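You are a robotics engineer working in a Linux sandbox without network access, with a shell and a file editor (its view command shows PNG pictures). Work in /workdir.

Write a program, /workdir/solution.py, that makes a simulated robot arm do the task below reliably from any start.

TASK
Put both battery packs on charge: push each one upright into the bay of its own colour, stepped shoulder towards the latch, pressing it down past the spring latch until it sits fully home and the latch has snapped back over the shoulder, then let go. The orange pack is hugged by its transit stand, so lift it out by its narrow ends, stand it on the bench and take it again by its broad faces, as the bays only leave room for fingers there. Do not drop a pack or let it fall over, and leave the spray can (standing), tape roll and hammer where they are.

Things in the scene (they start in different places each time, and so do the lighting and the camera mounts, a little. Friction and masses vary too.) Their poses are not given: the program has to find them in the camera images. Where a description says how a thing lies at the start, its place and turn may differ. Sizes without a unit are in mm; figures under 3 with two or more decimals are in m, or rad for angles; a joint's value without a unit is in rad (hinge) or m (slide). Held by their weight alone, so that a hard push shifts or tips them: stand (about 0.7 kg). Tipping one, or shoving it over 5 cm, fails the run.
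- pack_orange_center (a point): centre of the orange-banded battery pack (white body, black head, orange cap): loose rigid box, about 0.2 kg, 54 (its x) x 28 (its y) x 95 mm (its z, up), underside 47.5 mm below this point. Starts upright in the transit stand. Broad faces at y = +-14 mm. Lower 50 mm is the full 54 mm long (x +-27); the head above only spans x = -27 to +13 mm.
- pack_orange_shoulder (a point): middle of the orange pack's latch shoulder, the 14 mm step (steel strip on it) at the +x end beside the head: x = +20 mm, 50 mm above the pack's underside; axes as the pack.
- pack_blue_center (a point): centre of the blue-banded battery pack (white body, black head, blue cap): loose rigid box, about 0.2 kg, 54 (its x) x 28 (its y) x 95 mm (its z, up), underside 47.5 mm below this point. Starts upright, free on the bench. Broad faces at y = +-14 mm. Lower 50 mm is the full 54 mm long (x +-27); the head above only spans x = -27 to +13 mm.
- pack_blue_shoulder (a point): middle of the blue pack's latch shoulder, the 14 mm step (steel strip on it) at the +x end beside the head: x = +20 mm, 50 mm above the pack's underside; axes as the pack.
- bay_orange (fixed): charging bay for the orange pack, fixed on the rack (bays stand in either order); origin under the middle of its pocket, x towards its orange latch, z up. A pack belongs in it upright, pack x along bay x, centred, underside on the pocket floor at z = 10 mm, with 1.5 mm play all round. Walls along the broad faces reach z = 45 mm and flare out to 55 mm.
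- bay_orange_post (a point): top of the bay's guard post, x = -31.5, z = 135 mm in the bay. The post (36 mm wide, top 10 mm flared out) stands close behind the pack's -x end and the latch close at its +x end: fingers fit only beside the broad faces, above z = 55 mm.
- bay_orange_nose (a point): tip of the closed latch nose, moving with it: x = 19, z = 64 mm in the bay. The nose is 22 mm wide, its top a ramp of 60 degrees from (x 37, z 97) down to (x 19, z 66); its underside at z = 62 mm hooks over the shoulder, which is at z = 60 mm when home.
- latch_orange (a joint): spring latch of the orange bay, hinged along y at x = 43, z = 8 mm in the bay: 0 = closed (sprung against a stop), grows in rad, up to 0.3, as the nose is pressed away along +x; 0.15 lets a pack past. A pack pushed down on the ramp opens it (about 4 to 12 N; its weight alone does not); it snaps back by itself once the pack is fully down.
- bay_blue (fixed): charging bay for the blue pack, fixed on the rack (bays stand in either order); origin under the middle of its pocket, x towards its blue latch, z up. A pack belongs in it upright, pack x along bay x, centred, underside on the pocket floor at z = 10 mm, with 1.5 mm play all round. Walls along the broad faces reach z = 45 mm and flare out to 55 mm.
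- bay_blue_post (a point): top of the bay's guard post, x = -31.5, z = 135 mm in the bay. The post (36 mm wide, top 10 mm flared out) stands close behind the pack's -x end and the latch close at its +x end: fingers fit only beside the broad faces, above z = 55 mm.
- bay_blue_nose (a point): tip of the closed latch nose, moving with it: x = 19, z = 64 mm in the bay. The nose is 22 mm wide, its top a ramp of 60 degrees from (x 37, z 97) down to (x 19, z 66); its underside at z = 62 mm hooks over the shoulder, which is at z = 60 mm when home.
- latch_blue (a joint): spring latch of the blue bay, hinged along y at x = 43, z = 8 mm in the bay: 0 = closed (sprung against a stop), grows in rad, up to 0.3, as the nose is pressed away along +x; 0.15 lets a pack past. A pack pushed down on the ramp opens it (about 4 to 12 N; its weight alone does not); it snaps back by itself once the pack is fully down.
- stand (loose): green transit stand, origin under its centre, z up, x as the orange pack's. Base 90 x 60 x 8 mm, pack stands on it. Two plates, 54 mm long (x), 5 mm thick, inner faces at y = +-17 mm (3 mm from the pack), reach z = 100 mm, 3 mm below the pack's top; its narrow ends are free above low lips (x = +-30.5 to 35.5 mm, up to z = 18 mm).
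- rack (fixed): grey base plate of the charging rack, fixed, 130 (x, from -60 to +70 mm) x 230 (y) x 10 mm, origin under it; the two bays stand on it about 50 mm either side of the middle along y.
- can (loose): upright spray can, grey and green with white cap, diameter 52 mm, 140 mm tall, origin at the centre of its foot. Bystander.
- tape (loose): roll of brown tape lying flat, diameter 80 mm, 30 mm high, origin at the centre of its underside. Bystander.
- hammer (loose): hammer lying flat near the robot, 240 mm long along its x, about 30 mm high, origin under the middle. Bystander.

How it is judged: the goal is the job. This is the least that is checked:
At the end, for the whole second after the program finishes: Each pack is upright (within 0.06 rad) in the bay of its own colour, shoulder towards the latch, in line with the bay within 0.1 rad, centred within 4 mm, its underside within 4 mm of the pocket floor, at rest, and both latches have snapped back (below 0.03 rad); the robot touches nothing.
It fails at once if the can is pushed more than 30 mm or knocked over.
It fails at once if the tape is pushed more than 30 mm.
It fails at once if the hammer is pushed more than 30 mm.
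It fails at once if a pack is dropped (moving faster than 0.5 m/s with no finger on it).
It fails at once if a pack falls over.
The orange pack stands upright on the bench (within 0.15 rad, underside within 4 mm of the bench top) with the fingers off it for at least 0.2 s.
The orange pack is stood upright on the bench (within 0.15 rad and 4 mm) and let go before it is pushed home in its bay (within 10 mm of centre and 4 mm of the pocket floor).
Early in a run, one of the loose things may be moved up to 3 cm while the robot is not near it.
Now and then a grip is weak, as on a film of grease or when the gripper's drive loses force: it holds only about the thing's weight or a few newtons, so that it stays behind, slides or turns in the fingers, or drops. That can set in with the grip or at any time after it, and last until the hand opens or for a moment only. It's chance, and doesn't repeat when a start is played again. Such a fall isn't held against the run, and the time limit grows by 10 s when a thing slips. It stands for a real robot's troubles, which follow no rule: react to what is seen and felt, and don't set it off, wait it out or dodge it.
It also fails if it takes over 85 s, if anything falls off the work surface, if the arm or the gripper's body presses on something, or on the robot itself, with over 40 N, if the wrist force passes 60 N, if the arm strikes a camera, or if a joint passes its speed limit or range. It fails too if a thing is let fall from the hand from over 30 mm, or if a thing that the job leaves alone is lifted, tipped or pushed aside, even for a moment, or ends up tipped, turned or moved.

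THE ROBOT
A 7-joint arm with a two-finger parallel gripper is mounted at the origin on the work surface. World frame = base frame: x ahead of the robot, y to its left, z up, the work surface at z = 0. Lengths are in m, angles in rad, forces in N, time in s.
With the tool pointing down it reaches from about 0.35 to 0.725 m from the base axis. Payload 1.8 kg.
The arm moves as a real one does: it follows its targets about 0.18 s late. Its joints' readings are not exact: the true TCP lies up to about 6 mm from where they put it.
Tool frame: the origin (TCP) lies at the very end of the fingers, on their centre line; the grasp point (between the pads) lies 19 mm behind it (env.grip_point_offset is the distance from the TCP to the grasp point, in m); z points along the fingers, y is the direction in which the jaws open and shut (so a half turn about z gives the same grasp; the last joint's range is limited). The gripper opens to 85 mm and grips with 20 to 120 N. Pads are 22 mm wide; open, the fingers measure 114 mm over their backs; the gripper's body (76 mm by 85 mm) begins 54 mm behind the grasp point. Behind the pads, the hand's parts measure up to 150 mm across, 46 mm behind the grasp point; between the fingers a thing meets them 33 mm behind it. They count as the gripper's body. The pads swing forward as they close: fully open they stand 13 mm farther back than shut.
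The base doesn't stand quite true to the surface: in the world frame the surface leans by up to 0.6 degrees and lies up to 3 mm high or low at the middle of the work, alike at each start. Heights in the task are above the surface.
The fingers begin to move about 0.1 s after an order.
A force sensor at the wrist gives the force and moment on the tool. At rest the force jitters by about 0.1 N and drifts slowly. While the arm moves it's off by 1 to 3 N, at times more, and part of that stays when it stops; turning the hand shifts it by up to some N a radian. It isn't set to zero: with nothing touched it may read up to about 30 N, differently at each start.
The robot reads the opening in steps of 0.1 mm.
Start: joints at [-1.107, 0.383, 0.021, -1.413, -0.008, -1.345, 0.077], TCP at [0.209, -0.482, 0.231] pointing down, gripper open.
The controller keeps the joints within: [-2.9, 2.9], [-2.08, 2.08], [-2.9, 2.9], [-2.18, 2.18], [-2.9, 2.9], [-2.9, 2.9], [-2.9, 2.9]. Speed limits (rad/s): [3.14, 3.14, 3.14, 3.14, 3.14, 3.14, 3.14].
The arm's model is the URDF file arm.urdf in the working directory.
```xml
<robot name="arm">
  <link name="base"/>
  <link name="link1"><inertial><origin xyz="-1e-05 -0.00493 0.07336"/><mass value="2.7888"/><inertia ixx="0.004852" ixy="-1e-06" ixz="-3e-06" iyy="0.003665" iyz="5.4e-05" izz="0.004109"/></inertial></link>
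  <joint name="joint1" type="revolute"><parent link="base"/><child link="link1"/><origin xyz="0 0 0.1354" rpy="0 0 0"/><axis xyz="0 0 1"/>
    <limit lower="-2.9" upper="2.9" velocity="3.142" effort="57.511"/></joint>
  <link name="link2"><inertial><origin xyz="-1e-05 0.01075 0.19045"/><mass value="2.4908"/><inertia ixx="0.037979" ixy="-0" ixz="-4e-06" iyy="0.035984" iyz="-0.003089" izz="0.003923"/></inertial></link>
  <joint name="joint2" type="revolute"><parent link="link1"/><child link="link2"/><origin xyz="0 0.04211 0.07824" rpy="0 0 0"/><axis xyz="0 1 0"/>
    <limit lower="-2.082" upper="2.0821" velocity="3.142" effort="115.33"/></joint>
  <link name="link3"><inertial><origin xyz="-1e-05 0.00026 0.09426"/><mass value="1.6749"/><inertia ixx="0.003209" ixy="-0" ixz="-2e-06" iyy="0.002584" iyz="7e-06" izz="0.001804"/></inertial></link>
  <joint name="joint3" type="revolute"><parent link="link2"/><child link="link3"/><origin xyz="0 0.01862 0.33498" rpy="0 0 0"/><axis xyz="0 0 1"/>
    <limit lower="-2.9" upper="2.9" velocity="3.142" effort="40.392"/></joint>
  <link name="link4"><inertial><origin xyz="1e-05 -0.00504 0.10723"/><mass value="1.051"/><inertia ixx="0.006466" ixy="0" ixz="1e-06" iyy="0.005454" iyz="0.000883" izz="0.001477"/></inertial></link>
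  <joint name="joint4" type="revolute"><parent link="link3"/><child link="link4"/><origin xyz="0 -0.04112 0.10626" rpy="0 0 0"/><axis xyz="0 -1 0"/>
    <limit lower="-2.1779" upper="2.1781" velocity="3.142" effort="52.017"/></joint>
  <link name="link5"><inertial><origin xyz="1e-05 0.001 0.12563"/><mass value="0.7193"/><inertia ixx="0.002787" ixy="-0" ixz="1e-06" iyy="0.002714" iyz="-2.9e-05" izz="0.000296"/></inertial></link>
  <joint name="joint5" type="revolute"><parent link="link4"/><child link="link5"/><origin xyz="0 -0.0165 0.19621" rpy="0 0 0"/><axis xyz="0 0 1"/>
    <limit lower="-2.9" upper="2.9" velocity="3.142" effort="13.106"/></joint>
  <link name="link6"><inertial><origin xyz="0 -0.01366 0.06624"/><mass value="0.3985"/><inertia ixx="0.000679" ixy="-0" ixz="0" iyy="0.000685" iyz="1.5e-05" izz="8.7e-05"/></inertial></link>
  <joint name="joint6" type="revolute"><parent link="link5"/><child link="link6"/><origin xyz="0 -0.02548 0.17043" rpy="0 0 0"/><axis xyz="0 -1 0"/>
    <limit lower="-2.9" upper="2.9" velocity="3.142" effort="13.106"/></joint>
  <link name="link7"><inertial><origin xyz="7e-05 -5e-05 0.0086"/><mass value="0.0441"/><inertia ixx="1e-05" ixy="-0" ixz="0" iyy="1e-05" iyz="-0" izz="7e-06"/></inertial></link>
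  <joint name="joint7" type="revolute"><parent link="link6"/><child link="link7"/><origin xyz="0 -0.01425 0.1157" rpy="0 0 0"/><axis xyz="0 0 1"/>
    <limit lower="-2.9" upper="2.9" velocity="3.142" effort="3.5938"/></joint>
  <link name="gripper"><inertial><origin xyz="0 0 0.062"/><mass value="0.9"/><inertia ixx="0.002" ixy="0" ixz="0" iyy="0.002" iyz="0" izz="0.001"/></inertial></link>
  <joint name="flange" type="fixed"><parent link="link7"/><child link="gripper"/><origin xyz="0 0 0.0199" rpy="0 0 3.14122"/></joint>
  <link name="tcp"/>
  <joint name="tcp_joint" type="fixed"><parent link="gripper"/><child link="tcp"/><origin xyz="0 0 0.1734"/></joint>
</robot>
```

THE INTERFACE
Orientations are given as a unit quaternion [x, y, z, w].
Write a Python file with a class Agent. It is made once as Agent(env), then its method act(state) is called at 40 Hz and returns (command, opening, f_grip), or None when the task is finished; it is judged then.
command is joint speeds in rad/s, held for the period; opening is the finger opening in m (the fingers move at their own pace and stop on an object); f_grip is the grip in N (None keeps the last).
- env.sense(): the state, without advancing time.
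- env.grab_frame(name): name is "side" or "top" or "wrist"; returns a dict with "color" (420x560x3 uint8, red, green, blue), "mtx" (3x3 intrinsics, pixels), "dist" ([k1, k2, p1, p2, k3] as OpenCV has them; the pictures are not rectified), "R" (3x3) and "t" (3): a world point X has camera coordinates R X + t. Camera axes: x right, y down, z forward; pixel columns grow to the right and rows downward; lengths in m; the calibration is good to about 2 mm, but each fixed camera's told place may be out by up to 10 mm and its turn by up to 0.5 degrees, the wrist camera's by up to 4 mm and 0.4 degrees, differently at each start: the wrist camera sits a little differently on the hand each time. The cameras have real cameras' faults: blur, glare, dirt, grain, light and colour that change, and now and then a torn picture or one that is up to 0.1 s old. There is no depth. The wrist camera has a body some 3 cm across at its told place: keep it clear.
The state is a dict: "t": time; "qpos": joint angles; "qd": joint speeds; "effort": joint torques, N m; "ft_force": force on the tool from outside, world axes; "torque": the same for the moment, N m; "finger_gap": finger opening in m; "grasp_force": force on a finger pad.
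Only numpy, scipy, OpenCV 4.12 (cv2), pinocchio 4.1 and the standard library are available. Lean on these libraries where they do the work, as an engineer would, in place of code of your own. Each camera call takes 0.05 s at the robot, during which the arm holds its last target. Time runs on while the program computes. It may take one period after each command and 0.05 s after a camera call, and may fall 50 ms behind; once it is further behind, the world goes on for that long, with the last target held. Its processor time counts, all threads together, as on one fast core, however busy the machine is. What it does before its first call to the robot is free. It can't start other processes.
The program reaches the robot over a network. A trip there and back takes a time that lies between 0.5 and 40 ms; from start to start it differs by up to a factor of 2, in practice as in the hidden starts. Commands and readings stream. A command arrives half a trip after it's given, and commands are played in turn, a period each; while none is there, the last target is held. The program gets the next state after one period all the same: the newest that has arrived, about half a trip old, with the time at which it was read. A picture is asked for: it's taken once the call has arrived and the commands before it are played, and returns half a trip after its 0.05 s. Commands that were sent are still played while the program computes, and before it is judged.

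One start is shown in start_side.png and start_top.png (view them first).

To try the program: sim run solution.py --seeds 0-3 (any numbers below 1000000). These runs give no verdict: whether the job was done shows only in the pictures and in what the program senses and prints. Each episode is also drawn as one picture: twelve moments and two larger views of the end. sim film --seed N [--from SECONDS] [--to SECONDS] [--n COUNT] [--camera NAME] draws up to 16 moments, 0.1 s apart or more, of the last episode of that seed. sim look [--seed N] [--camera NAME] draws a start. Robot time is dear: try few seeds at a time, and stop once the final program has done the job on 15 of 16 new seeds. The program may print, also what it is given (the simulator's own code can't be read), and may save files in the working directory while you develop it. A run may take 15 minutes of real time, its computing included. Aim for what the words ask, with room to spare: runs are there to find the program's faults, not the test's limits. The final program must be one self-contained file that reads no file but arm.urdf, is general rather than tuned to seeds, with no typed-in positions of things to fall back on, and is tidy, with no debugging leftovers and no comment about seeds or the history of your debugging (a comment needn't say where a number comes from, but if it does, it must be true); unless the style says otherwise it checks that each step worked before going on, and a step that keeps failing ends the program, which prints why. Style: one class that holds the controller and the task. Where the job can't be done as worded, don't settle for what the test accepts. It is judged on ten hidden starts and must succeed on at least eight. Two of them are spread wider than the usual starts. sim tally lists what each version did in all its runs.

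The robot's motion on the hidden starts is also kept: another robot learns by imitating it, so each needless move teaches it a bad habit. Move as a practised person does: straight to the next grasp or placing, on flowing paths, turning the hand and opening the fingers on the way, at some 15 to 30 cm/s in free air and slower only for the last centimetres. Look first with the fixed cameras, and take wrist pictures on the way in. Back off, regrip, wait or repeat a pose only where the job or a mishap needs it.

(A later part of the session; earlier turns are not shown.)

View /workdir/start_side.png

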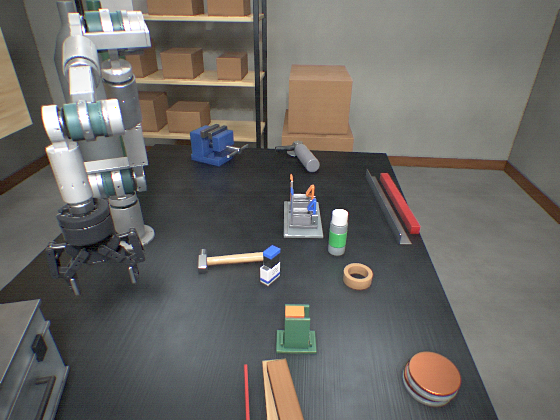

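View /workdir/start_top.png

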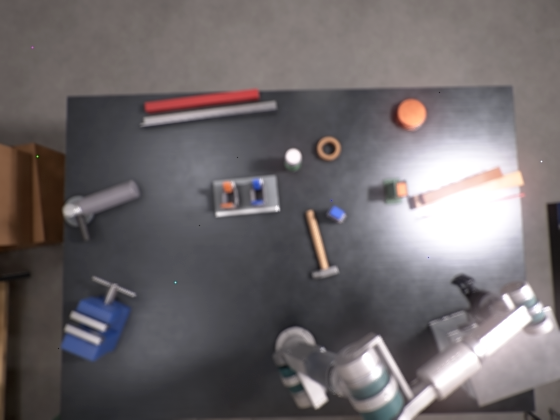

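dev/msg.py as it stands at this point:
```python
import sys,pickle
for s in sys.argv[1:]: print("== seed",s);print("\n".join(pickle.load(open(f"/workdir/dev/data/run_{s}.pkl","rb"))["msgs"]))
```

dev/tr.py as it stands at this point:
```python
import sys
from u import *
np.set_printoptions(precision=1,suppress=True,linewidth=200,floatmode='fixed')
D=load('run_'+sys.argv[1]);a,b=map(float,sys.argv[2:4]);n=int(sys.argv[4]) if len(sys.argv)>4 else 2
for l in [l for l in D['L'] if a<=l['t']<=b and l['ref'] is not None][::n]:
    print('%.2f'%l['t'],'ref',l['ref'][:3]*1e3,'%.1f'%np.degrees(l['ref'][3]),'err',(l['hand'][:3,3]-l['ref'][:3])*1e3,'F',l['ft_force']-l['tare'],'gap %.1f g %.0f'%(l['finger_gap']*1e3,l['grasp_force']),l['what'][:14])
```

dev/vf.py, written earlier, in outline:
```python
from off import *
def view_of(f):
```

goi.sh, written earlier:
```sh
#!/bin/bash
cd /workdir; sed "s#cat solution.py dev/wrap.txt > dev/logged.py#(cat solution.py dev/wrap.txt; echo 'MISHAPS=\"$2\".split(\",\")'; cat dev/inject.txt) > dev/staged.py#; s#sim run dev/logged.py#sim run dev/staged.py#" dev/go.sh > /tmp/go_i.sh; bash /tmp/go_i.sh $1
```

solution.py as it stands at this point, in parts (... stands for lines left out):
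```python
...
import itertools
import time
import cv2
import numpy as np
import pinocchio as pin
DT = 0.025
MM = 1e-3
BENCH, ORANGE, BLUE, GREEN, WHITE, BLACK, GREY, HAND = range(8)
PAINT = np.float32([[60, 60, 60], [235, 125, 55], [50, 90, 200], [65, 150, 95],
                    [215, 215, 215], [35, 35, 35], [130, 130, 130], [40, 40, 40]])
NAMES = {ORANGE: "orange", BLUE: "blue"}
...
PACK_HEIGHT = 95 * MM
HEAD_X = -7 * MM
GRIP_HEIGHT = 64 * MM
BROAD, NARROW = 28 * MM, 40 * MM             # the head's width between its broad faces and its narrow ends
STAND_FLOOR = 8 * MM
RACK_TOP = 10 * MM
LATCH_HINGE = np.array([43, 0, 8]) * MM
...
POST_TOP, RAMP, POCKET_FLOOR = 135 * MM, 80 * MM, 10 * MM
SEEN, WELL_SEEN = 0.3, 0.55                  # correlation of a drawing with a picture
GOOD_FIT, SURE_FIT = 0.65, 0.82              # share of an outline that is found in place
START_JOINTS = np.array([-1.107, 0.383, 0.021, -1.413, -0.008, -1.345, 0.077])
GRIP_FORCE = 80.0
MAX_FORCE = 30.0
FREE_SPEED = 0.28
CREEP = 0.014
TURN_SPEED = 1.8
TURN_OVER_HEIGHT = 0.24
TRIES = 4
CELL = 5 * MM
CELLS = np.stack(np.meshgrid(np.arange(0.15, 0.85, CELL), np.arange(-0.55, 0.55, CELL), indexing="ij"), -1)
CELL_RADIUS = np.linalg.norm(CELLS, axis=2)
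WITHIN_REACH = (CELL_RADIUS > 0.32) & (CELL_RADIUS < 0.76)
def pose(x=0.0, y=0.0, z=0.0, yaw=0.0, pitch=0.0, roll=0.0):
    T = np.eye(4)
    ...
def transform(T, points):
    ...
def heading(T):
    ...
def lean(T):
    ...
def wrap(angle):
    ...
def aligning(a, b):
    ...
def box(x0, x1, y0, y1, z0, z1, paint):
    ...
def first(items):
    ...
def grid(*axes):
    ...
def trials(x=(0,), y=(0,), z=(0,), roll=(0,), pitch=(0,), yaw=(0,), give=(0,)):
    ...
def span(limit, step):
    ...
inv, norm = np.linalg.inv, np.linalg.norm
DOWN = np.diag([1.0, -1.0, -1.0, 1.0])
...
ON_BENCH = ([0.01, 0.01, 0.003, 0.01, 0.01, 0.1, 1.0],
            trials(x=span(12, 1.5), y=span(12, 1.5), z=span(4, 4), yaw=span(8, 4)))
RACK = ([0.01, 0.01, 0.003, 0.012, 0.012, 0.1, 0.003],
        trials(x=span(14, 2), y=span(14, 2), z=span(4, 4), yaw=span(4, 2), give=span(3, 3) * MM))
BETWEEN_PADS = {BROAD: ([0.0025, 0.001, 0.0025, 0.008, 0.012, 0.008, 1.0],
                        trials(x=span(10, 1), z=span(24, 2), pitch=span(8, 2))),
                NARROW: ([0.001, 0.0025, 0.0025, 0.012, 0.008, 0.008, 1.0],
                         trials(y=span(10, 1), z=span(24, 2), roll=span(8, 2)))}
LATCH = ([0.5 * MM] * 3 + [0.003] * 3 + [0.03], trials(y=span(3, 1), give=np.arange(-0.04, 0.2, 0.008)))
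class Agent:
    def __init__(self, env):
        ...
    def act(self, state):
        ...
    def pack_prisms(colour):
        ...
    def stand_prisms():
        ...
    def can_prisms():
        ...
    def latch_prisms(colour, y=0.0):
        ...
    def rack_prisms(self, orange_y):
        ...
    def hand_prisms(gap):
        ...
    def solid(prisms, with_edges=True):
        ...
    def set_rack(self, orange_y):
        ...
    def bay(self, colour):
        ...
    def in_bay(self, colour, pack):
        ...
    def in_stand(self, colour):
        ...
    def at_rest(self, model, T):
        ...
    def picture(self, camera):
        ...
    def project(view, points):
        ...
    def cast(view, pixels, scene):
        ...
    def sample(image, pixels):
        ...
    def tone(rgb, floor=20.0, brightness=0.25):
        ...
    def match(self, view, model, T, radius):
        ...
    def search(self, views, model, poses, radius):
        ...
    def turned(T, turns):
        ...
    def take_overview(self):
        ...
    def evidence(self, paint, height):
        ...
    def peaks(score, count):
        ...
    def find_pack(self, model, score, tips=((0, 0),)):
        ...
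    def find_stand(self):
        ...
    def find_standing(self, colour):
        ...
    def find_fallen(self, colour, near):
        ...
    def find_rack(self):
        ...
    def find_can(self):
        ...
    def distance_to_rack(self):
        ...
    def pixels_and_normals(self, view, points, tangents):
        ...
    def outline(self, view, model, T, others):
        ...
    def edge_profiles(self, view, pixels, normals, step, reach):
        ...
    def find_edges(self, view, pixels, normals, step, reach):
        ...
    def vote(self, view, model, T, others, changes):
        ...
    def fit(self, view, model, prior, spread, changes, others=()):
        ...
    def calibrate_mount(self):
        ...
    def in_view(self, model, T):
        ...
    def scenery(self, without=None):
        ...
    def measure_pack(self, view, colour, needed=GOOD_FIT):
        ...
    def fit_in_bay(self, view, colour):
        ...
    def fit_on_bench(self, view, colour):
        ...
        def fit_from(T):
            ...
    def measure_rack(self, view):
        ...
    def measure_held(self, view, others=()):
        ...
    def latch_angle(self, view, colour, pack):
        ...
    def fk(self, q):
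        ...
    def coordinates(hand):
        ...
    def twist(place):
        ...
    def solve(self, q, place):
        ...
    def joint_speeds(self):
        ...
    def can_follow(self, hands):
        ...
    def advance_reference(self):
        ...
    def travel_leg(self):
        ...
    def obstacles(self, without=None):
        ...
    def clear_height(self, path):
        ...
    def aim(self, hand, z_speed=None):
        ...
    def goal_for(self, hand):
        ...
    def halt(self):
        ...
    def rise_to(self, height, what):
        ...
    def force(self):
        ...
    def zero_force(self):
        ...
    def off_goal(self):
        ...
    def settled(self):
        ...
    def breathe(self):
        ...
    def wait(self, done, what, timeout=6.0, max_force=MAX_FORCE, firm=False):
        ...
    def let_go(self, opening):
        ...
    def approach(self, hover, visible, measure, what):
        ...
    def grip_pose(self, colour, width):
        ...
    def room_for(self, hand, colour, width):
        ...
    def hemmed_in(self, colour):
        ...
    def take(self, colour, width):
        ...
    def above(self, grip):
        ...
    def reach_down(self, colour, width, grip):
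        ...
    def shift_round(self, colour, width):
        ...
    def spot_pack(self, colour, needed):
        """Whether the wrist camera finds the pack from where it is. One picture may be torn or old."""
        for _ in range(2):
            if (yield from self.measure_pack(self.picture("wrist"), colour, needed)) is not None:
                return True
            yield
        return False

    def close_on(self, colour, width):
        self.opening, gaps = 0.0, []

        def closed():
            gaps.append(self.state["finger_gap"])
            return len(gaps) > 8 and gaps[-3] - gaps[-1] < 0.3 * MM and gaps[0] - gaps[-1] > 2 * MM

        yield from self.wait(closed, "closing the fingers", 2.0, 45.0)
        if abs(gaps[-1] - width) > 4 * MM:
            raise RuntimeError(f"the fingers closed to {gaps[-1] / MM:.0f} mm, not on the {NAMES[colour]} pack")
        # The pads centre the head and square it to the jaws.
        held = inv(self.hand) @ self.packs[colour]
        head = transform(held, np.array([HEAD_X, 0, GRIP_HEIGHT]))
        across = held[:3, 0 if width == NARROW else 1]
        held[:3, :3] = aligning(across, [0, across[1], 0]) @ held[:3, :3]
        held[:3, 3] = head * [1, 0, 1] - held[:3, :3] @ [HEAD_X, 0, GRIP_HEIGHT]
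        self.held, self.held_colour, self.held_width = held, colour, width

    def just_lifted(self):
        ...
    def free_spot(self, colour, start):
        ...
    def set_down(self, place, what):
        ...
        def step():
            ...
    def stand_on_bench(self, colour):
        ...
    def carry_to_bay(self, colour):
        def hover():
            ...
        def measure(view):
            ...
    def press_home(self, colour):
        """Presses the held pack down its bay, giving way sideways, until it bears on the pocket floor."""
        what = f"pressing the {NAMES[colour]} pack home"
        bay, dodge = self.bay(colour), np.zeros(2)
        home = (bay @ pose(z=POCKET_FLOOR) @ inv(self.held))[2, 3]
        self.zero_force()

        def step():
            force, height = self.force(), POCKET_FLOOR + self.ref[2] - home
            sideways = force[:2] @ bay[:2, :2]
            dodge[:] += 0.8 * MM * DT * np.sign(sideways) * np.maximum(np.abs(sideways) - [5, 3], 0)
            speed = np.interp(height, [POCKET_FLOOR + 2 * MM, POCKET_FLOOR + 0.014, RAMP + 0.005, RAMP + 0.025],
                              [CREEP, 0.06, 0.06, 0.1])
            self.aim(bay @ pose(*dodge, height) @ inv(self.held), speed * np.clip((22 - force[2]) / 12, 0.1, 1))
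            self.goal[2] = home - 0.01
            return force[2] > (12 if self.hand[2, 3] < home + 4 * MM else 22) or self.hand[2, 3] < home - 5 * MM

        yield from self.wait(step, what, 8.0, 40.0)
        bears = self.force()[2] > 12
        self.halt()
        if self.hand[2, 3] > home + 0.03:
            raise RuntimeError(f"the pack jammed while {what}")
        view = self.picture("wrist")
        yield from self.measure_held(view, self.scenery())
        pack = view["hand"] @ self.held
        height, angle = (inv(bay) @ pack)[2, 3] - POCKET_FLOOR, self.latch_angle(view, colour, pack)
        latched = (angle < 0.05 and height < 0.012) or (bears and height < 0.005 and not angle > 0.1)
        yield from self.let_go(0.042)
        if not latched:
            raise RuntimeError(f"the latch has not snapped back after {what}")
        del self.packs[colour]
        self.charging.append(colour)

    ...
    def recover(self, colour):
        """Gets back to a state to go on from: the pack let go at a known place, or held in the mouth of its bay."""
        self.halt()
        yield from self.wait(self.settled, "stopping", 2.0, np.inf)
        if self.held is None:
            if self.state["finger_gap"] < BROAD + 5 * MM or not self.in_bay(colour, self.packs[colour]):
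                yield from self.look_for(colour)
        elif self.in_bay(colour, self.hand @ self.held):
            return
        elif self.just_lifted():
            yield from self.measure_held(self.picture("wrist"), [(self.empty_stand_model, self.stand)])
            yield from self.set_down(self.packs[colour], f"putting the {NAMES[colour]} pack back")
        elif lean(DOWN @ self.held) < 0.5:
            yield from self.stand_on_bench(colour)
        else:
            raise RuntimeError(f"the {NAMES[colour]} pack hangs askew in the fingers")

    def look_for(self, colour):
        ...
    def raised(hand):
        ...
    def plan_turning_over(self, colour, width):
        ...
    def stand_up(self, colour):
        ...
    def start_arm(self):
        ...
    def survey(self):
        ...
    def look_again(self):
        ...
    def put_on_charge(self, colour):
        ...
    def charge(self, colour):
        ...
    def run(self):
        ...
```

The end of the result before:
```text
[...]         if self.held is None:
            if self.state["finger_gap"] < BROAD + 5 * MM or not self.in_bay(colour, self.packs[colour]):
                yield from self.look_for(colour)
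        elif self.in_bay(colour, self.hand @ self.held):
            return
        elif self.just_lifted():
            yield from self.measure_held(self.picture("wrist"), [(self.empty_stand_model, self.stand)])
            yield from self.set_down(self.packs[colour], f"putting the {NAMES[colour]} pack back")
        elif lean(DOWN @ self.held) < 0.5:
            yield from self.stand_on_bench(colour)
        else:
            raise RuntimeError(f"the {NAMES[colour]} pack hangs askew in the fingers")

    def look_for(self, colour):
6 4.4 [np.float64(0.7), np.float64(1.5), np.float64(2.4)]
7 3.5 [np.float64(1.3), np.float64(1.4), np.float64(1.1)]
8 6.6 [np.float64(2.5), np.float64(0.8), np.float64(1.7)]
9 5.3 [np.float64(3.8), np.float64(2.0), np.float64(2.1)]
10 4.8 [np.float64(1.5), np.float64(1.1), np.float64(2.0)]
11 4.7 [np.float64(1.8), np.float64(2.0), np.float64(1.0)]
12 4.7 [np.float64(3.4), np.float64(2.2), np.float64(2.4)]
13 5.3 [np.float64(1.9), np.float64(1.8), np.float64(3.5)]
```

```bash
cd /workdir && python3 - <<'E'
s=open('solution.py').read()
a='''        yield from self.wait(self.settled, "stopping", 2.0, np.inf)
'''
s=s.replace(a,'''        if self.held is None or self.just_lifted() or norm(self.force()) > 15:
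    '''+a)
open('solution.py','w').write(s)
E
dev/goi.sh 14 weak_lift,weak_air,short,left_behind,ramp; python3 dev/msg.py 14
```

```text
seed 14: ran (37.59 s, 0.05 s of it while the program computed)
  peaks (forces smoothed over 0.04 s; joint_speed as a share of its limit): {'wrist_N': 22.58, 'joint_speed': 0.75}
    staged weak_lift
    4.9 s: the grip went weak while standing the orange pack on the bench
    staged weak_air
    13.3 s: the grip went weak while carrying the orange pack to its bay
    staged short
    20.3 s: the latch has not snapped back after pressing the orange pack home
    staged left_behind
    26.3 s: the grip went weak while carrying the blue pack to its bay
    26.7 s: the pack slipped out while stopping
    staged ramp
    31.8 s: staged: let go at the ramp
    36.2 s: both packs are latched in their bays
    weak: 4.66:10 4.81:10 4.96:10 5.11:10 13.12:10 13.28:10 13.43:10 13.57:10 26.18:0 26.33:0 26.48:0 26.63:0 standing the orange pack on the bench z 71
    pictures 29
seed 14 drawn, picture: /workdir/pics/film_39_14.png
1 run
== seed 14
1.52 reaching for the orange pack
2.95   fit 3 stand q=0.88 [484.6, -252.6, 6.4, 0.4, 0.4, -18.7] give 0.0000 off 59.3 z 167
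3.32   fit 4 stand q=0.90 [484.8, -253.3, 6.4, -0.2, 0.6, -19.2] give 0.0000 off 6.5 z 152
4.28 closing the fingers
4.63 STAGED weak_lift
4.63 standing the orange pack on the bench
4.86 stopping
5.21   fit 5 orange(hand) q=1.00 [-1.0, 7.1, -66.2, -1.0, 0.1, 89.9] give 0.0000 off 2.4 z 98
5.21 putting the orange pack back
6.38 letting go
6.61 changing the grip on the orange pack
6.61 changing the grip on the orange pack
6.61 closing the fingers
7.01 standing the orange pack on the bench
8.73   fit 6 orange(hand) q=0.94 [-0.5, 7.1, -62.6, -1.2, -0.0, 90.1] give 0.0000 off 83.6 z 183
10.28 letting go
10.51 changing the grip on the orange pack
11.68   fit 7 orange q=0.97 [411.2, 50.9, -1.9, -0.0, 1.0, 13.0] give 0.0000 off 11.7 z 59
12.03 closing the fingers
12.38 carrying the orange pack to its bay
13.07 STAGED weak_air
13.28 standing the orange pack on the bench
13.28 standing the orange pack on the bench
13.60   fit 8 orange(hand) q=0.95 [1.7, 0.0, -64.1, -0.1, 1.1, 0.0] give 0.0000 off 65.2 z 240
15.29 letting go
15.52 changing the grip on the orange pack
15.52   fit 9 orange q=0.95 [390.7, 114.6, -2.5, 0.0, 1.1, 14.6] give 0.0000 off 2.6 z 61
15.52 changing the grip on the orange pack
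15.52 closing the fingers
16.01 carrying the orange pack to its bay
17.13   fit 10 orange(hand) q=0.96 [4.0, 0.2, -63.0, -0.1, 1.6, -0.0] give 0.0000 off 137.6 z 245
17.26   fit 10 rack q=0.97 [503.6, 290.8, 10.8, -0.1, 0.5, 11.4] give -0.0011 off 103.6 z 252
17.86   fit 11 orange(hand) q=0.95 [4.1, 0.4, -63.2, -0.1, 1.6, -0.1] give 0.0000 off 7.0 z 248
17.98   fit 11 rack q=1.00 [503.8, 289.9, 7.4, -0.0, 0.4, 11.7] give 0.0006 off 2.4 z 239
17.98 pressing the orange pack home
19.96 STAGED short
19.96   fit 12 orange(hand) q=0.97 [3.1, 0.2, -63.4, -0.1, 2.1, -0.1] give 0.0000 off 0.9 z 96
19.96   fit 12 other q=0.65 [493.8, 338.8, 7.2, -0.1, 0.4, 11.7] give 0.1332 off 0.9 z 96
19.96 letting go
20.27 stopping
20.52 changing the grip on the orange pack
20.52   fit 13 orange q=0.98 [489.4, 338.5, 14.9, -0.0, 2.5, 12.2] give 0.0000 off 6.9 z 93
21.12 closing the fingers
21.44 pressing the orange pack home
21.72   fit 14 orange(hand) q=0.93 [-3.6, -0.0, -67.9, 0.0, 2.4, 0.0] give 0.0000 off 1.6 z 82
21.72   fit 14 other q=0.86 [494.2, 338.9, 7.0, -0.1, 0.4, 11.7] give 0.0065 off 1.6 z 82
21.72 letting go
22.57 reaching for the blue pack
24.27   fit 17 blue q=0.99 [533.3, -40.0, -1.7, 0.4, 1.0, 101.3] give 0.0000 off 29.9 z 151
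24.62   fit 18 blue q=0.99 [532.9, -37.3, 0.7, 0.2, -0.1, 101.5] give 0.0000 off 7.3 z 133
25.58 closing the fingers
25.93 STAGED left_behind
25.93 carrying the blue pack to its bay
26.31 stopping
26.73 looking for the blue pack
27.16   fit 19 blue q=0.95 [532.7, -37.6, 0.2, 0.6, -0.1, 102.1] give 0.0000 off 0.9 z 133
27.16 reaching for the blue pack
27.16   fit 20 blue q=0.97 [532.8, -37.6, 0.0, 0.5, -0.2, 102.5] give 0.0000 off 7.4 z 133
27.37   fit 21 blue q=0.92 [533.0, -37.5, 0.4, 0.3, -0.1, 102.7] give 0.0000 off 7.2 z 133
28.44 closing the fingers
28.79 carrying the blue pack to its bay
30.02   fit 22 blue(hand) q=0.94 [-0.8, 0.4, -66.7, -0.1, 0.7, -0.1] give 0.0000 off 136.8 z 247
30.13   fit 22 rack q=0.88 [507.2, 292.5, 13.0, 0.7, -0.4, 9.4] give -0.0007 off 96.6 z 250
30.61   fit 23 blue(hand) q=0.96 [-0.8, 0.6, -65.9, -0.1, 1.0, -0.1] give 0.0000 off 7.4 z 253
30.73   fit 23 rack q=1.00 [503.7, 289.6, 7.2, -0.0, 0.2, 11.4] give 0.0004 off 1.7 z 246
30.75   fit 24 blue(hand) q=0.92 [-0.9, 0.7, -66.7, -0.1, 0.8, -0.1] give 0.0000 off 2.0 z 244
30.87   fit 24 rack q=0.96 [503.7, 290.0, 6.1, 0.0, 0.1, 11.3] give 0.0002 off 2.2 z 238
30.87 pressing the blue pack home
31.77 STAGED ramp
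31.77 stopping
31.77 looking for the blue pack
32.52   fit 25 blue q=0.31 [519.8, 242.6, 96.9, 0.0, 8.9, 11.3] give 0.0000 off 0.5 z 194
32.64   fit 25 blue q=0.31 [519.8, 242.6, 96.9, 0.0, 8.9, 11.3] give 0.0000 off 0.3 z 200
32.67   fit 25 blue q=0.46 [512.2, 241.1, 62.8, 0.0, 8.0, 11.3] give 0.0000 off 0.3 z 200
32.69   fit 25 blue q=0.85 [512.6, 241.5, 12.9, -0.1, -0.2, 11.3] give 0.0000 off 0.3 z 201
32.72 reaching for the blue pack
32.72   fit 26 blue q=0.99 [513.4, 241.1, 12.2, 0.1, -0.3, 11.3] give 0.0000 off 1.9 z 201
32.87   fit 27 blue q=0.99 [513.5, 240.6, 12.1, 0.3, -0.4, 11.3] give 0.0000 off 1.9 z 202
34.51 closing the fingers
34.86 pressing the blue pack home
35.16   fit 28 blue(hand) q=0.85 [3.2, 0.0, -63.4, 0.0, 0.3, 0.0] give 0.0000 off 0.8 z 80
35.27   fit 28 blue(hand) q=0.85 [2.9, -0.0, -63.5, 0.0, 0.4, 0.1] give 0.0000 off 0.7 z 80
35.27   fit 28 other q=0.76 [513.4, 241.5, 6.1, -0.0, 0.1, 11.4] give 0.0098 off 0.7 z 80
35.27 letting go
35.50 leaving
36.25 mount [2.6, -1.7, 1.8, 0.0, 0.0, 0.0] half spacing 49.552
```

View /workdir/pics/film_39_14.png

```bash
cd /workdir/dev; python3 tr.py 14 19.8 22.0 3;  python3 tr.py 14 34.4 35.6 3
```

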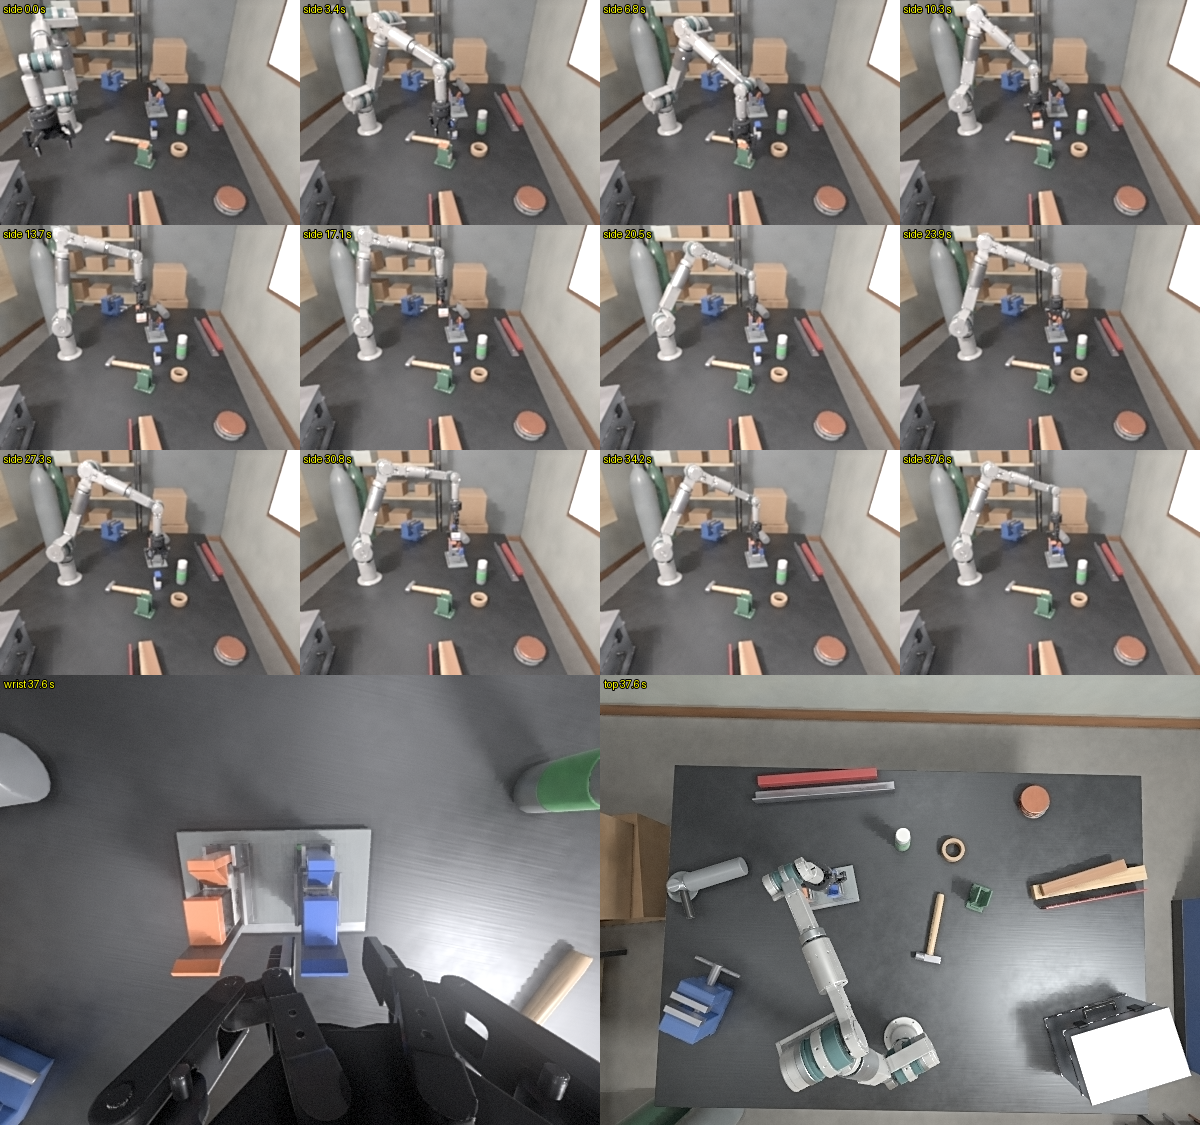

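```text
19.81 ref [488.7 336.9  90.9] 11.8 err [-0.8  0.4 13.6] F [-2.1 -1.8 -0.3] gap 27.0 g 80 pressing the o
19.88 ref [488.7 336.9  87.7] 11.8 err [-0.7  0.4 12.3] F [-1.3 -1.9  0.6] gap 27.0 g 80 pressing the o
19.96 ref [488.7 336.9  95.7] 11.8 err [-0.6  0.4  0.0] F [-1.8 -2.8  0.8] gap 27.0 g 80 letting go
20.12 ref [488.7 336.9  95.7] 11.8 err [-0.7  0.3 -7.4] F [-2.2 -2.7  0.5] gap 27.0 g 80 letting go
20.20 ref [488.7 336.9  95.7] 11.8 err [-0.8  0.2 -7.8] F [-1.5 -2.2 -1.0] gap 27.5 g 41 letting go
20.27 ref [488.7 336.9  95.7] 11.8 err [ 1.1 -1.9 -6.8] F [ 1.1 -2.0  0.6] gap 37.7 g 0 stopping
20.35 ref [488.7 336.9  95.7] 11.8 err [ 0.5 -3.8 -5.6] F [-0.2 -2.5  0.1] gap 42.0 g 0 stopping
20.43 ref [488.7 336.9  95.7] 11.8 err [ 1.7 -4.5 -3.8] F [-0.1 -1.5  0.9] gap 42.0 g 0 stopping
20.50 ref [488.7 336.9  95.7] 11.8 err [ 1.5 -3.6 -2.6] F [ 0.4 -1.0  0.6] gap 42.0 g 0 stopping
20.67 ref [491.0 337.7  94.2] 11.7 err [-1.5 -2.9  0.4] F [ 0.7 -1.7  0.9] gap 42.0 g 0 changing the g
20.74 ref [492.3 338.1  89.7] 11.7 err [-3.0 -2.9  5.3] F [ 0.3 -1.7  0.2] gap 42.0 g 0 changing the g
20.82 ref [492.9 338.3  85.3] 11.7 err [-3.1 -1.8 11.4] F [-0.9 -1.6  1.3] gap 42.0 g 0 changing the g
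20.89 ref [493.1 338.3  83.0] 11.7 err [-1.7 -0.1 13.0] F [ 1.2 -1.9  1.4] gap 42.0 g 0 changing the g
20.97 ref [493.2 338.4  82.1] 11.7 err [-2.1  1.0  9.9] F [ 1.0 -1.5 -0.4] gap 42.0 g 0 changing the g
21.04 ref [493.2 338.4  81.7] 11.7 err [-2.0  1.5  6.3] F [ 0.6 -1.6  0.7] gap 42.0 g 0 changing the g
21.12 ref [493.3 338.4  81.5] 11.7 err [-1.5  1.1  3.6] F [ 0.5 -1.0  0.1] gap 42.0 g 0 closing the fi
21.19 ref [493.3 338.4  81.4] 11.7 err [-1.1  0.6  1.9] F [ 0.2 -1.4  0.6] gap 42.0 g 0 closing the fi
21.27 ref [493.3 338.4  81.4] 11.7 err [-0.8  0.2  1.0] F [-0.2 -1.7  0.6] gap 41.4 g 0 closing the fi
21.34 ref [493.3 338.4  81.4] 11.7 err [-0.5 -0.3  0.5] F [ 0.3 -1.8  0.7] gap 31.1 g 0 closing the fi
21.42 ref [493.3 338.4  81.4] 11.7 err [0.8 0.2 0.6] F [ 1.3 -1.1  5.5] gap 26.8 g 81 closing the fi
21.49 ref [494.6 338.7  80.3] 11.7 err [-0.7 -0.1  1.7] F [0.4 0.1 0.5] gap 26.7 g 80 pressing the o
21.57 ref [495.2 338.8  79.3] 11.7 err [-1.3 -0.2  2.8] F [ 0.1 -0.1  0.2] gap 26.7 g 80 pressing the o
21.64 ref [495.4 338.8  78.2] 11.7 err [-1.2 -0.2  3.8] F [-1.9 -1.1  4.5] gap 26.8 g 81 pressing the o
21.72 ref [495.5 338.8  81.9] 11.7 err [-0.4 -0.0  0.0] F [-3.4 -1.6 12.9] gap 26.8 g 82 letting go
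21.88 ref [495.5 338.8  81.9] 11.7 err [-0.6 -0.1  0.1] F [-7.0 -3.4 20.4] gap 26.8 g 83 letting go
21.96 ref [495.5 338.8  81.9] 11.7 err [-0.9 -0.1  0.1] F [-7.9 -4.0 14.5] gap 27.4 g 48 letting go
34.41 ref [512.5 241.2  80.7] 11.3 err [-0.3 -0.1  9.7] F [ 1.7 -1.1 -0.0] gap 46.0 g 0 reaching for t
34.48 ref [512.5 241.2  80.3] 11.3 err [-0.4 -0.1  5.5] F [ 1.1 -0.2  0.8] gap 46.0 g 0 reaching for t
34.56 ref [512.5 241.2  80.2] 11.3 err [-0.3 -0.1  2.9] F [-0.0 -0.4 -0.1] gap 46.0 g 0 closing the fi
34.63 ref [512.5 241.2  80.1] 11.3 err [-0.3 -0.0  1.4] F [ 0.3 -0.2  0.0] gap 46.0 g 0 closing the fi
34.71 ref [512.5 241.2  80.1] 11.3 err [-0.2  0.0  0.7] F [ 0.3 -0.4 -0.1] gap 38.9 g 0 closing the fi
34.78 ref [512.5 241.2  80.0] 11.3 err [-0.2 -0.2  0.3] F [-0.6 -1.4  3.4] gap 27.8 g 11 closing the fi
34.86 ref [512.7 241.2  79.7] 11.3 err [-0.0  0.0  0.9] F [-0.2 -0.1  0.2] gap 26.8 g 81 pressing the b
34.93 ref [513.0 241.3  78.6] 11.3 err [-0.3  0.0  1.9] F [0.2 0.4 2.5] gap 26.8 g 81 pressing the b
35.01 ref [513.1 241.3  77.6] 11.3 err [-0.4 -0.0  2.9] F [-0.3  0.4  5.0] gap 26.8 g 82 pressing the b
35.08 ref [513.2 241.3  76.5] 11.3 err [-0.4  0.0  3.9] F [-1.0  0.6 10.3] gap 26.8 g 82 pressing the b
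35.16 ref [513.2 241.3  80.5] 11.3 err [-0.4  0.1  0.0] F [-2.4 -0.9 13.4] gap 26.8 g 83 pressing the b
35.33 ref [513.2 241.3  80.5] 11.3 err [-0.4  0.1 -0.1] F [-5.4 -1.9 19.8] gap 26.8 g 84 letting go
35.40 ref [513.2 241.3  80.5] 11.3 err [-0.4  0.1 -0.0] F [-4.1 -1.7 16.3] gap 26.8 g 84 letting go
35.48 ref [513.2 241.3  80.5] 11.3 err [-1.3  2.3 -2.6] F [ 0.2  0.4 -3.1] gap 33.9 g 0 letting go
35.55 ref [513.2 241.3  84.6] 11.3 err [-0.8  0.2 -6.4] F [ 0.4 -1.1  0.6] gap 41.8 g 0 leaving
```

```bash
cd /workdir && python3 - <<'E'
s=open('solution.py').read()
s=s.replace("TRIES = 4","TRIES = 5").replace("home + 0.03:","home + 0.022:")
open('solution.py','w').write(s)
s=open('dev/inject.txt').read()
s=s.replace("            return done()","""            if s.held is not None and 'carrying the blue' in what and norm((s.hand@s.held-s.packs[BLUE])[:2,3])>.008 and s.once('lose_blue'): s.pry=1;s.pry_z=-1
            return done()""")
s=s.replace("    def close_on(","""    def find_pack(s,*a):
        r=yield from super().find_pack(*a);s.note('found',r[0],r[1]);return r
    def close_on(""")
open('dev/inject.txt','w').write(s)
E
dev/goi.sh 15 lose_blue; python3 dev/msg.py 15 | sed -n '/reaching for the blue/,$p'
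```

```text
seed 15: ran (28.95 s, 0.05 s of it while the program computed)
  peaks (forces smoothed over 0.04 s; joint_speed as a share of its limit): {'wrist_N': 19.58, 'joint_speed': 0.59}
    staged lose_blue
    19.0 s: the grip went weak while carrying the blue pack to its bay
    19.1 s: the pack slipped out while standing the blue pack on the bench
    27.6 s: both packs are latched in their bays
    weak: 9.47:59 9.50:28 9.53:21 9.55:19 9.57:19 9.60:18 9.62:18 18.79:0 18.82:0 18.84:0 18.87:0 18.89:0 18.92:0 18.94:0 18.97:0 18.99:0 19.02:0 19.04:0 carrying the orange pack to its bay z 63
    pictures 21
seed 15 drawn, picture: /workdir/pics/film_40_15.png
1 run
15.28 reaching for the blue pack
16.25   fit 12 blue q=0.84 [580.0, 53.8, 0.2, -1.1, 0.7, 25.3] give 0.0000 off 134.8 z 170
16.88   fit 13 blue q=0.69 [578.7, 53.3, -5.2, 0.1, -0.3, 25.8] give 0.0000 off 7.6 z 144
17.02   fit 13 blue q=0.52 [578.8, 53.6, -4.4, 0.1, -0.1, 25.6] give 0.0000 off 4.0 z 133
17.19   fit 13 blue q=0.52 [578.8, 53.6, -4.4, 0.1, -0.1, 25.6] give 0.0000 off 1.6 z 121
17.22   fit 13 blue q=0.74 [566.2, 47.4, -4.6, -0.0, 0.3, -154.4] give 0.0000 off 1.7 z 119
18.02 closing the fingers
18.34 carrying the blue pack to its bay
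18.64 STAGED lose_blue
18.99 standing the blue pack on the bench
18.99 standing the blue pack on the bench
19.07 stopping
19.32 looking for the blue pack
19.74   fit 14 blue q=0.79 [575.7, 46.8, -5.5, -0.3, 0.4, 20.2] give 0.0000 off 0.5 z 191
19.87   fit 14 blue q=0.78 [575.5, 46.9, -5.7, -0.2, 0.5, 20.3] give 0.0000 off 0.5 z 191
19.99   fit 14 blue q=0.78 [575.5, 46.8, -5.5, -0.3, 0.5, 19.7] give 0.0000 off 0.6 z 191
20.02   fit 14 blue q=0.77 [562.3, 42.7, -5.4, -0.1, -0.4, -159.9] give 0.0000 off 0.6 z 192
20.04   fit 15 blue q=0.94 [576.8, 43.0, -6.2, 1.1, 0.5, 20.7] give 0.0000 off 0.6 z 192
20.04 reaching for the blue pack
20.04   fit 16 blue q=0.90 [576.3, 44.3, -7.2, -0.5, 0.4, 20.0] give 0.0000 off 75.2 z 192
20.85   fit 17 blue q=0.88 [577.0, 44.6, -6.7, 0.1, -0.6, 20.7] give 0.0000 off 7.1 z 144
21.83 closing the fingers
22.16 carrying the blue pack to its bay
23.41   fit 18 blue(hand) q=0.86 [2.3, 0.1, -61.3, -0.1, 0.8, -0.2] give 0.0000 off 79.7 z 250
23.51   fit 18 blue(hand) q=0.86 [2.2, 0.1, -60.8, -0.1, 1.1, -0.2] give 0.0000 off 50.0 z 252
23.53   fit 18 rack q=0.98 [464.7, 291.3, 5.3, -0.3, 0.0, -16.7] give 0.0003 off 42.7 z 252
23.86   fit 19 blue(hand) q=0.94 [2.2, 0.1, -60.4, -0.1, 1.3, -0.3] give 0.0000 off 6.0 z 244
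23.97   fit 19 rack q=0.99 [464.9, 291.2, 6.3, -0.0, 0.3, -16.6] give -0.0003 off 2.6 z 235
23.97 pressing the blue pack home
26.57   fit 20 blue(hand) q=0.84 [2.1, 0.8, -59.9, -0.2, 1.9, -0.2] give 0.0000 off 1.0 z 78
26.68   fit 20 blue(hand) q=0.87 [1.8, 0.9, -61.3, -0.3, 1.6, -0.3] give 0.0000 off 1.2 z 78
26.68   fit 20 other q=0.87 [452.1, 246.4, 5.9, -0.1, 0.3, -16.6] give 0.0214 off 1.2 z 78
26.68 letting go
26.88 leaving
27.62 mount [0.2, 3.1, 2.8, -0.0, 0.0, 0.0] half spacing 46.519
```

```bash
cd /workdir/dev && python3 vf.py 15:12,13,14,17,18 12:13
```

View /workdir/dev/w.png

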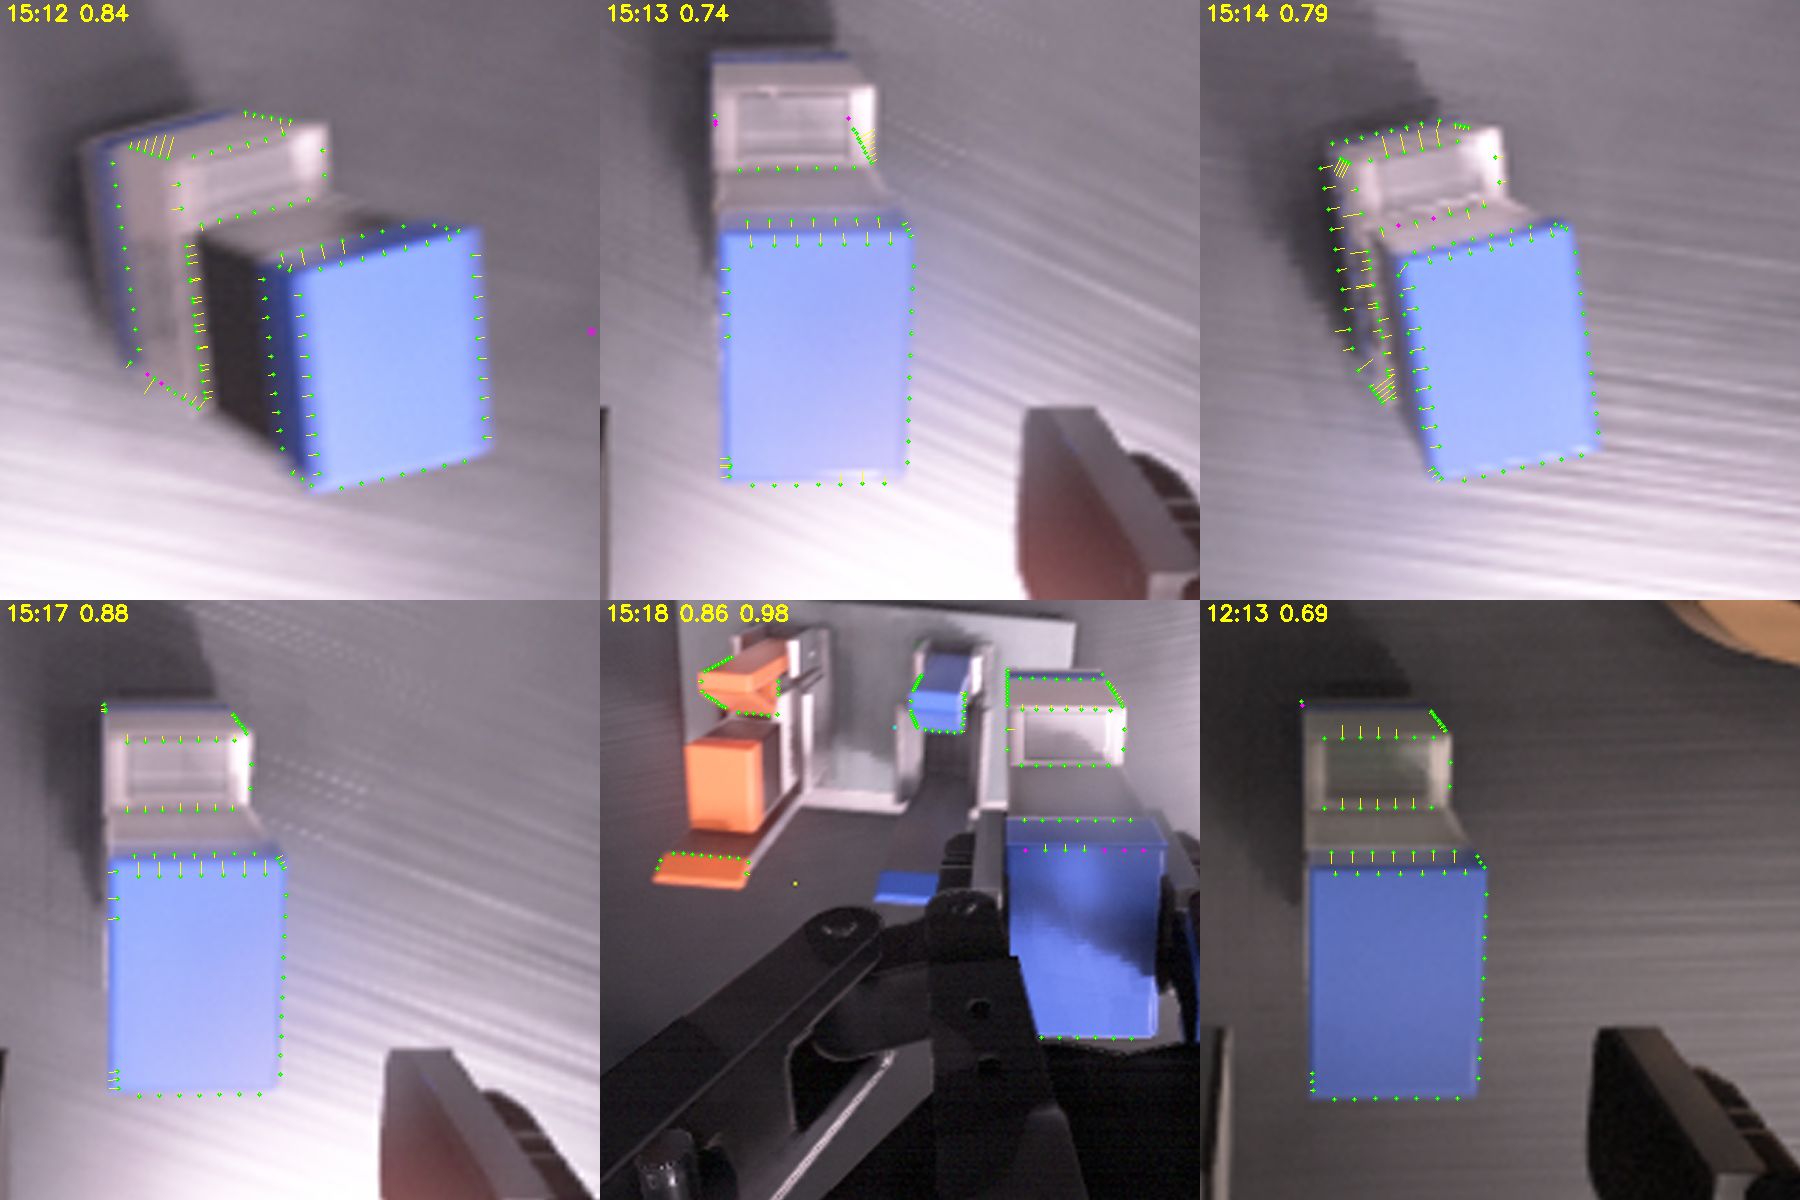

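```bash
cd /workdir/dev && cat > t_z.py <<'E'
from vf import *
V={'now':ON_BENCH,'noz':([.01,.01,.003,.01,.01,.1,1],trials(x=span(12,1.5),y=span(12,1.5),yaw=span(8,4))),
 'z2':([.01,.01,.003,.01,.01,.1,1],trials(x=span(12,1.),y=span(12,1.5),z=span(4,2),yaw=span(8,4))),
 'tilt':([.01,.01,.003,.03,.03,.1,1],ON_BENCH[1])}
R={k:[] for k in V}
for s in [0,1,2,4,6,7,8,9,10,11,12,13,14,15]:
    D=load('run_%d'%s); best={}
    for f in D['fits']:
        if f[1] in('blue','orange','stand') and len(f[4])==7 and f[4][0]==0.01 and f[0] not in best: best[f[0]]=f
    for i,f in best.items():
        v=view_of(D['F'][i]);o=[]
        for k,(sp,tr) in V.items():
            r=A.fit(v,f[2],f[3],sp,tr);R[k].append(r[0]);o.append('%.2f z%+.1f'%(r[0],1e3*(r[1]-f[3])[2,3]))
        if min(R[k][-1] for k in V)<.8: print(s,i,f[1],' | '.join(o))
for k in R: print(k,np.percentile(R[k],[0,5,10,25,50]).round(2))
E
python3 t_z.py
```

```text
2 4 orange 0.73 z+4.0 | 0.69 z+2.8 | 0.73 z+4.1 | 0.80 z+5.1
2 14 blue 0.97 z+4.3 | 0.75 z+2.7 | 0.97 z+4.0 | 0.96 z+4.3
4 12 blue 0.78 z-3.5 | 0.77 z-4.8 | 0.78 z-4.3 | 0.78 z-5.1
6 13 blue 0.79 z+0.3 | 0.79 z+0.3 | 1.00 z+1.8 | 0.68 z-4.6
9 12 blue 0.72 z-1.4 | 0.72 z-1.4 | 0.70 z-1.6 | 0.71 z-1.3
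10 12 blue 0.60 z+4.6 | 0.60 z+4.7 | 0.60 z+4.6 | 0.60 z+4.6
12 13 blue 0.69 z-0.4 | 0.69 z-0.4 | 0.69 z-0.4 | 0.69 z-0.3
15 13 blue 0.69 z-2.6 | 0.69 z-2.6 | 0.69 z-2.6 | 0.69 z-4.0
15 14 blue 0.79 z-2.9 | 0.79 z-2.9 | 0.79 z-3.1 | 0.87 z-2.1
now [0.6  0.74 0.82 0.9  0.92]
noz [0.6  0.72 0.79 0.89 0.92]
z2 [0.6  0.74 0.83 0.9  0.92]
tilt [0.6  0.71 0.83 0.89 0.92]
```

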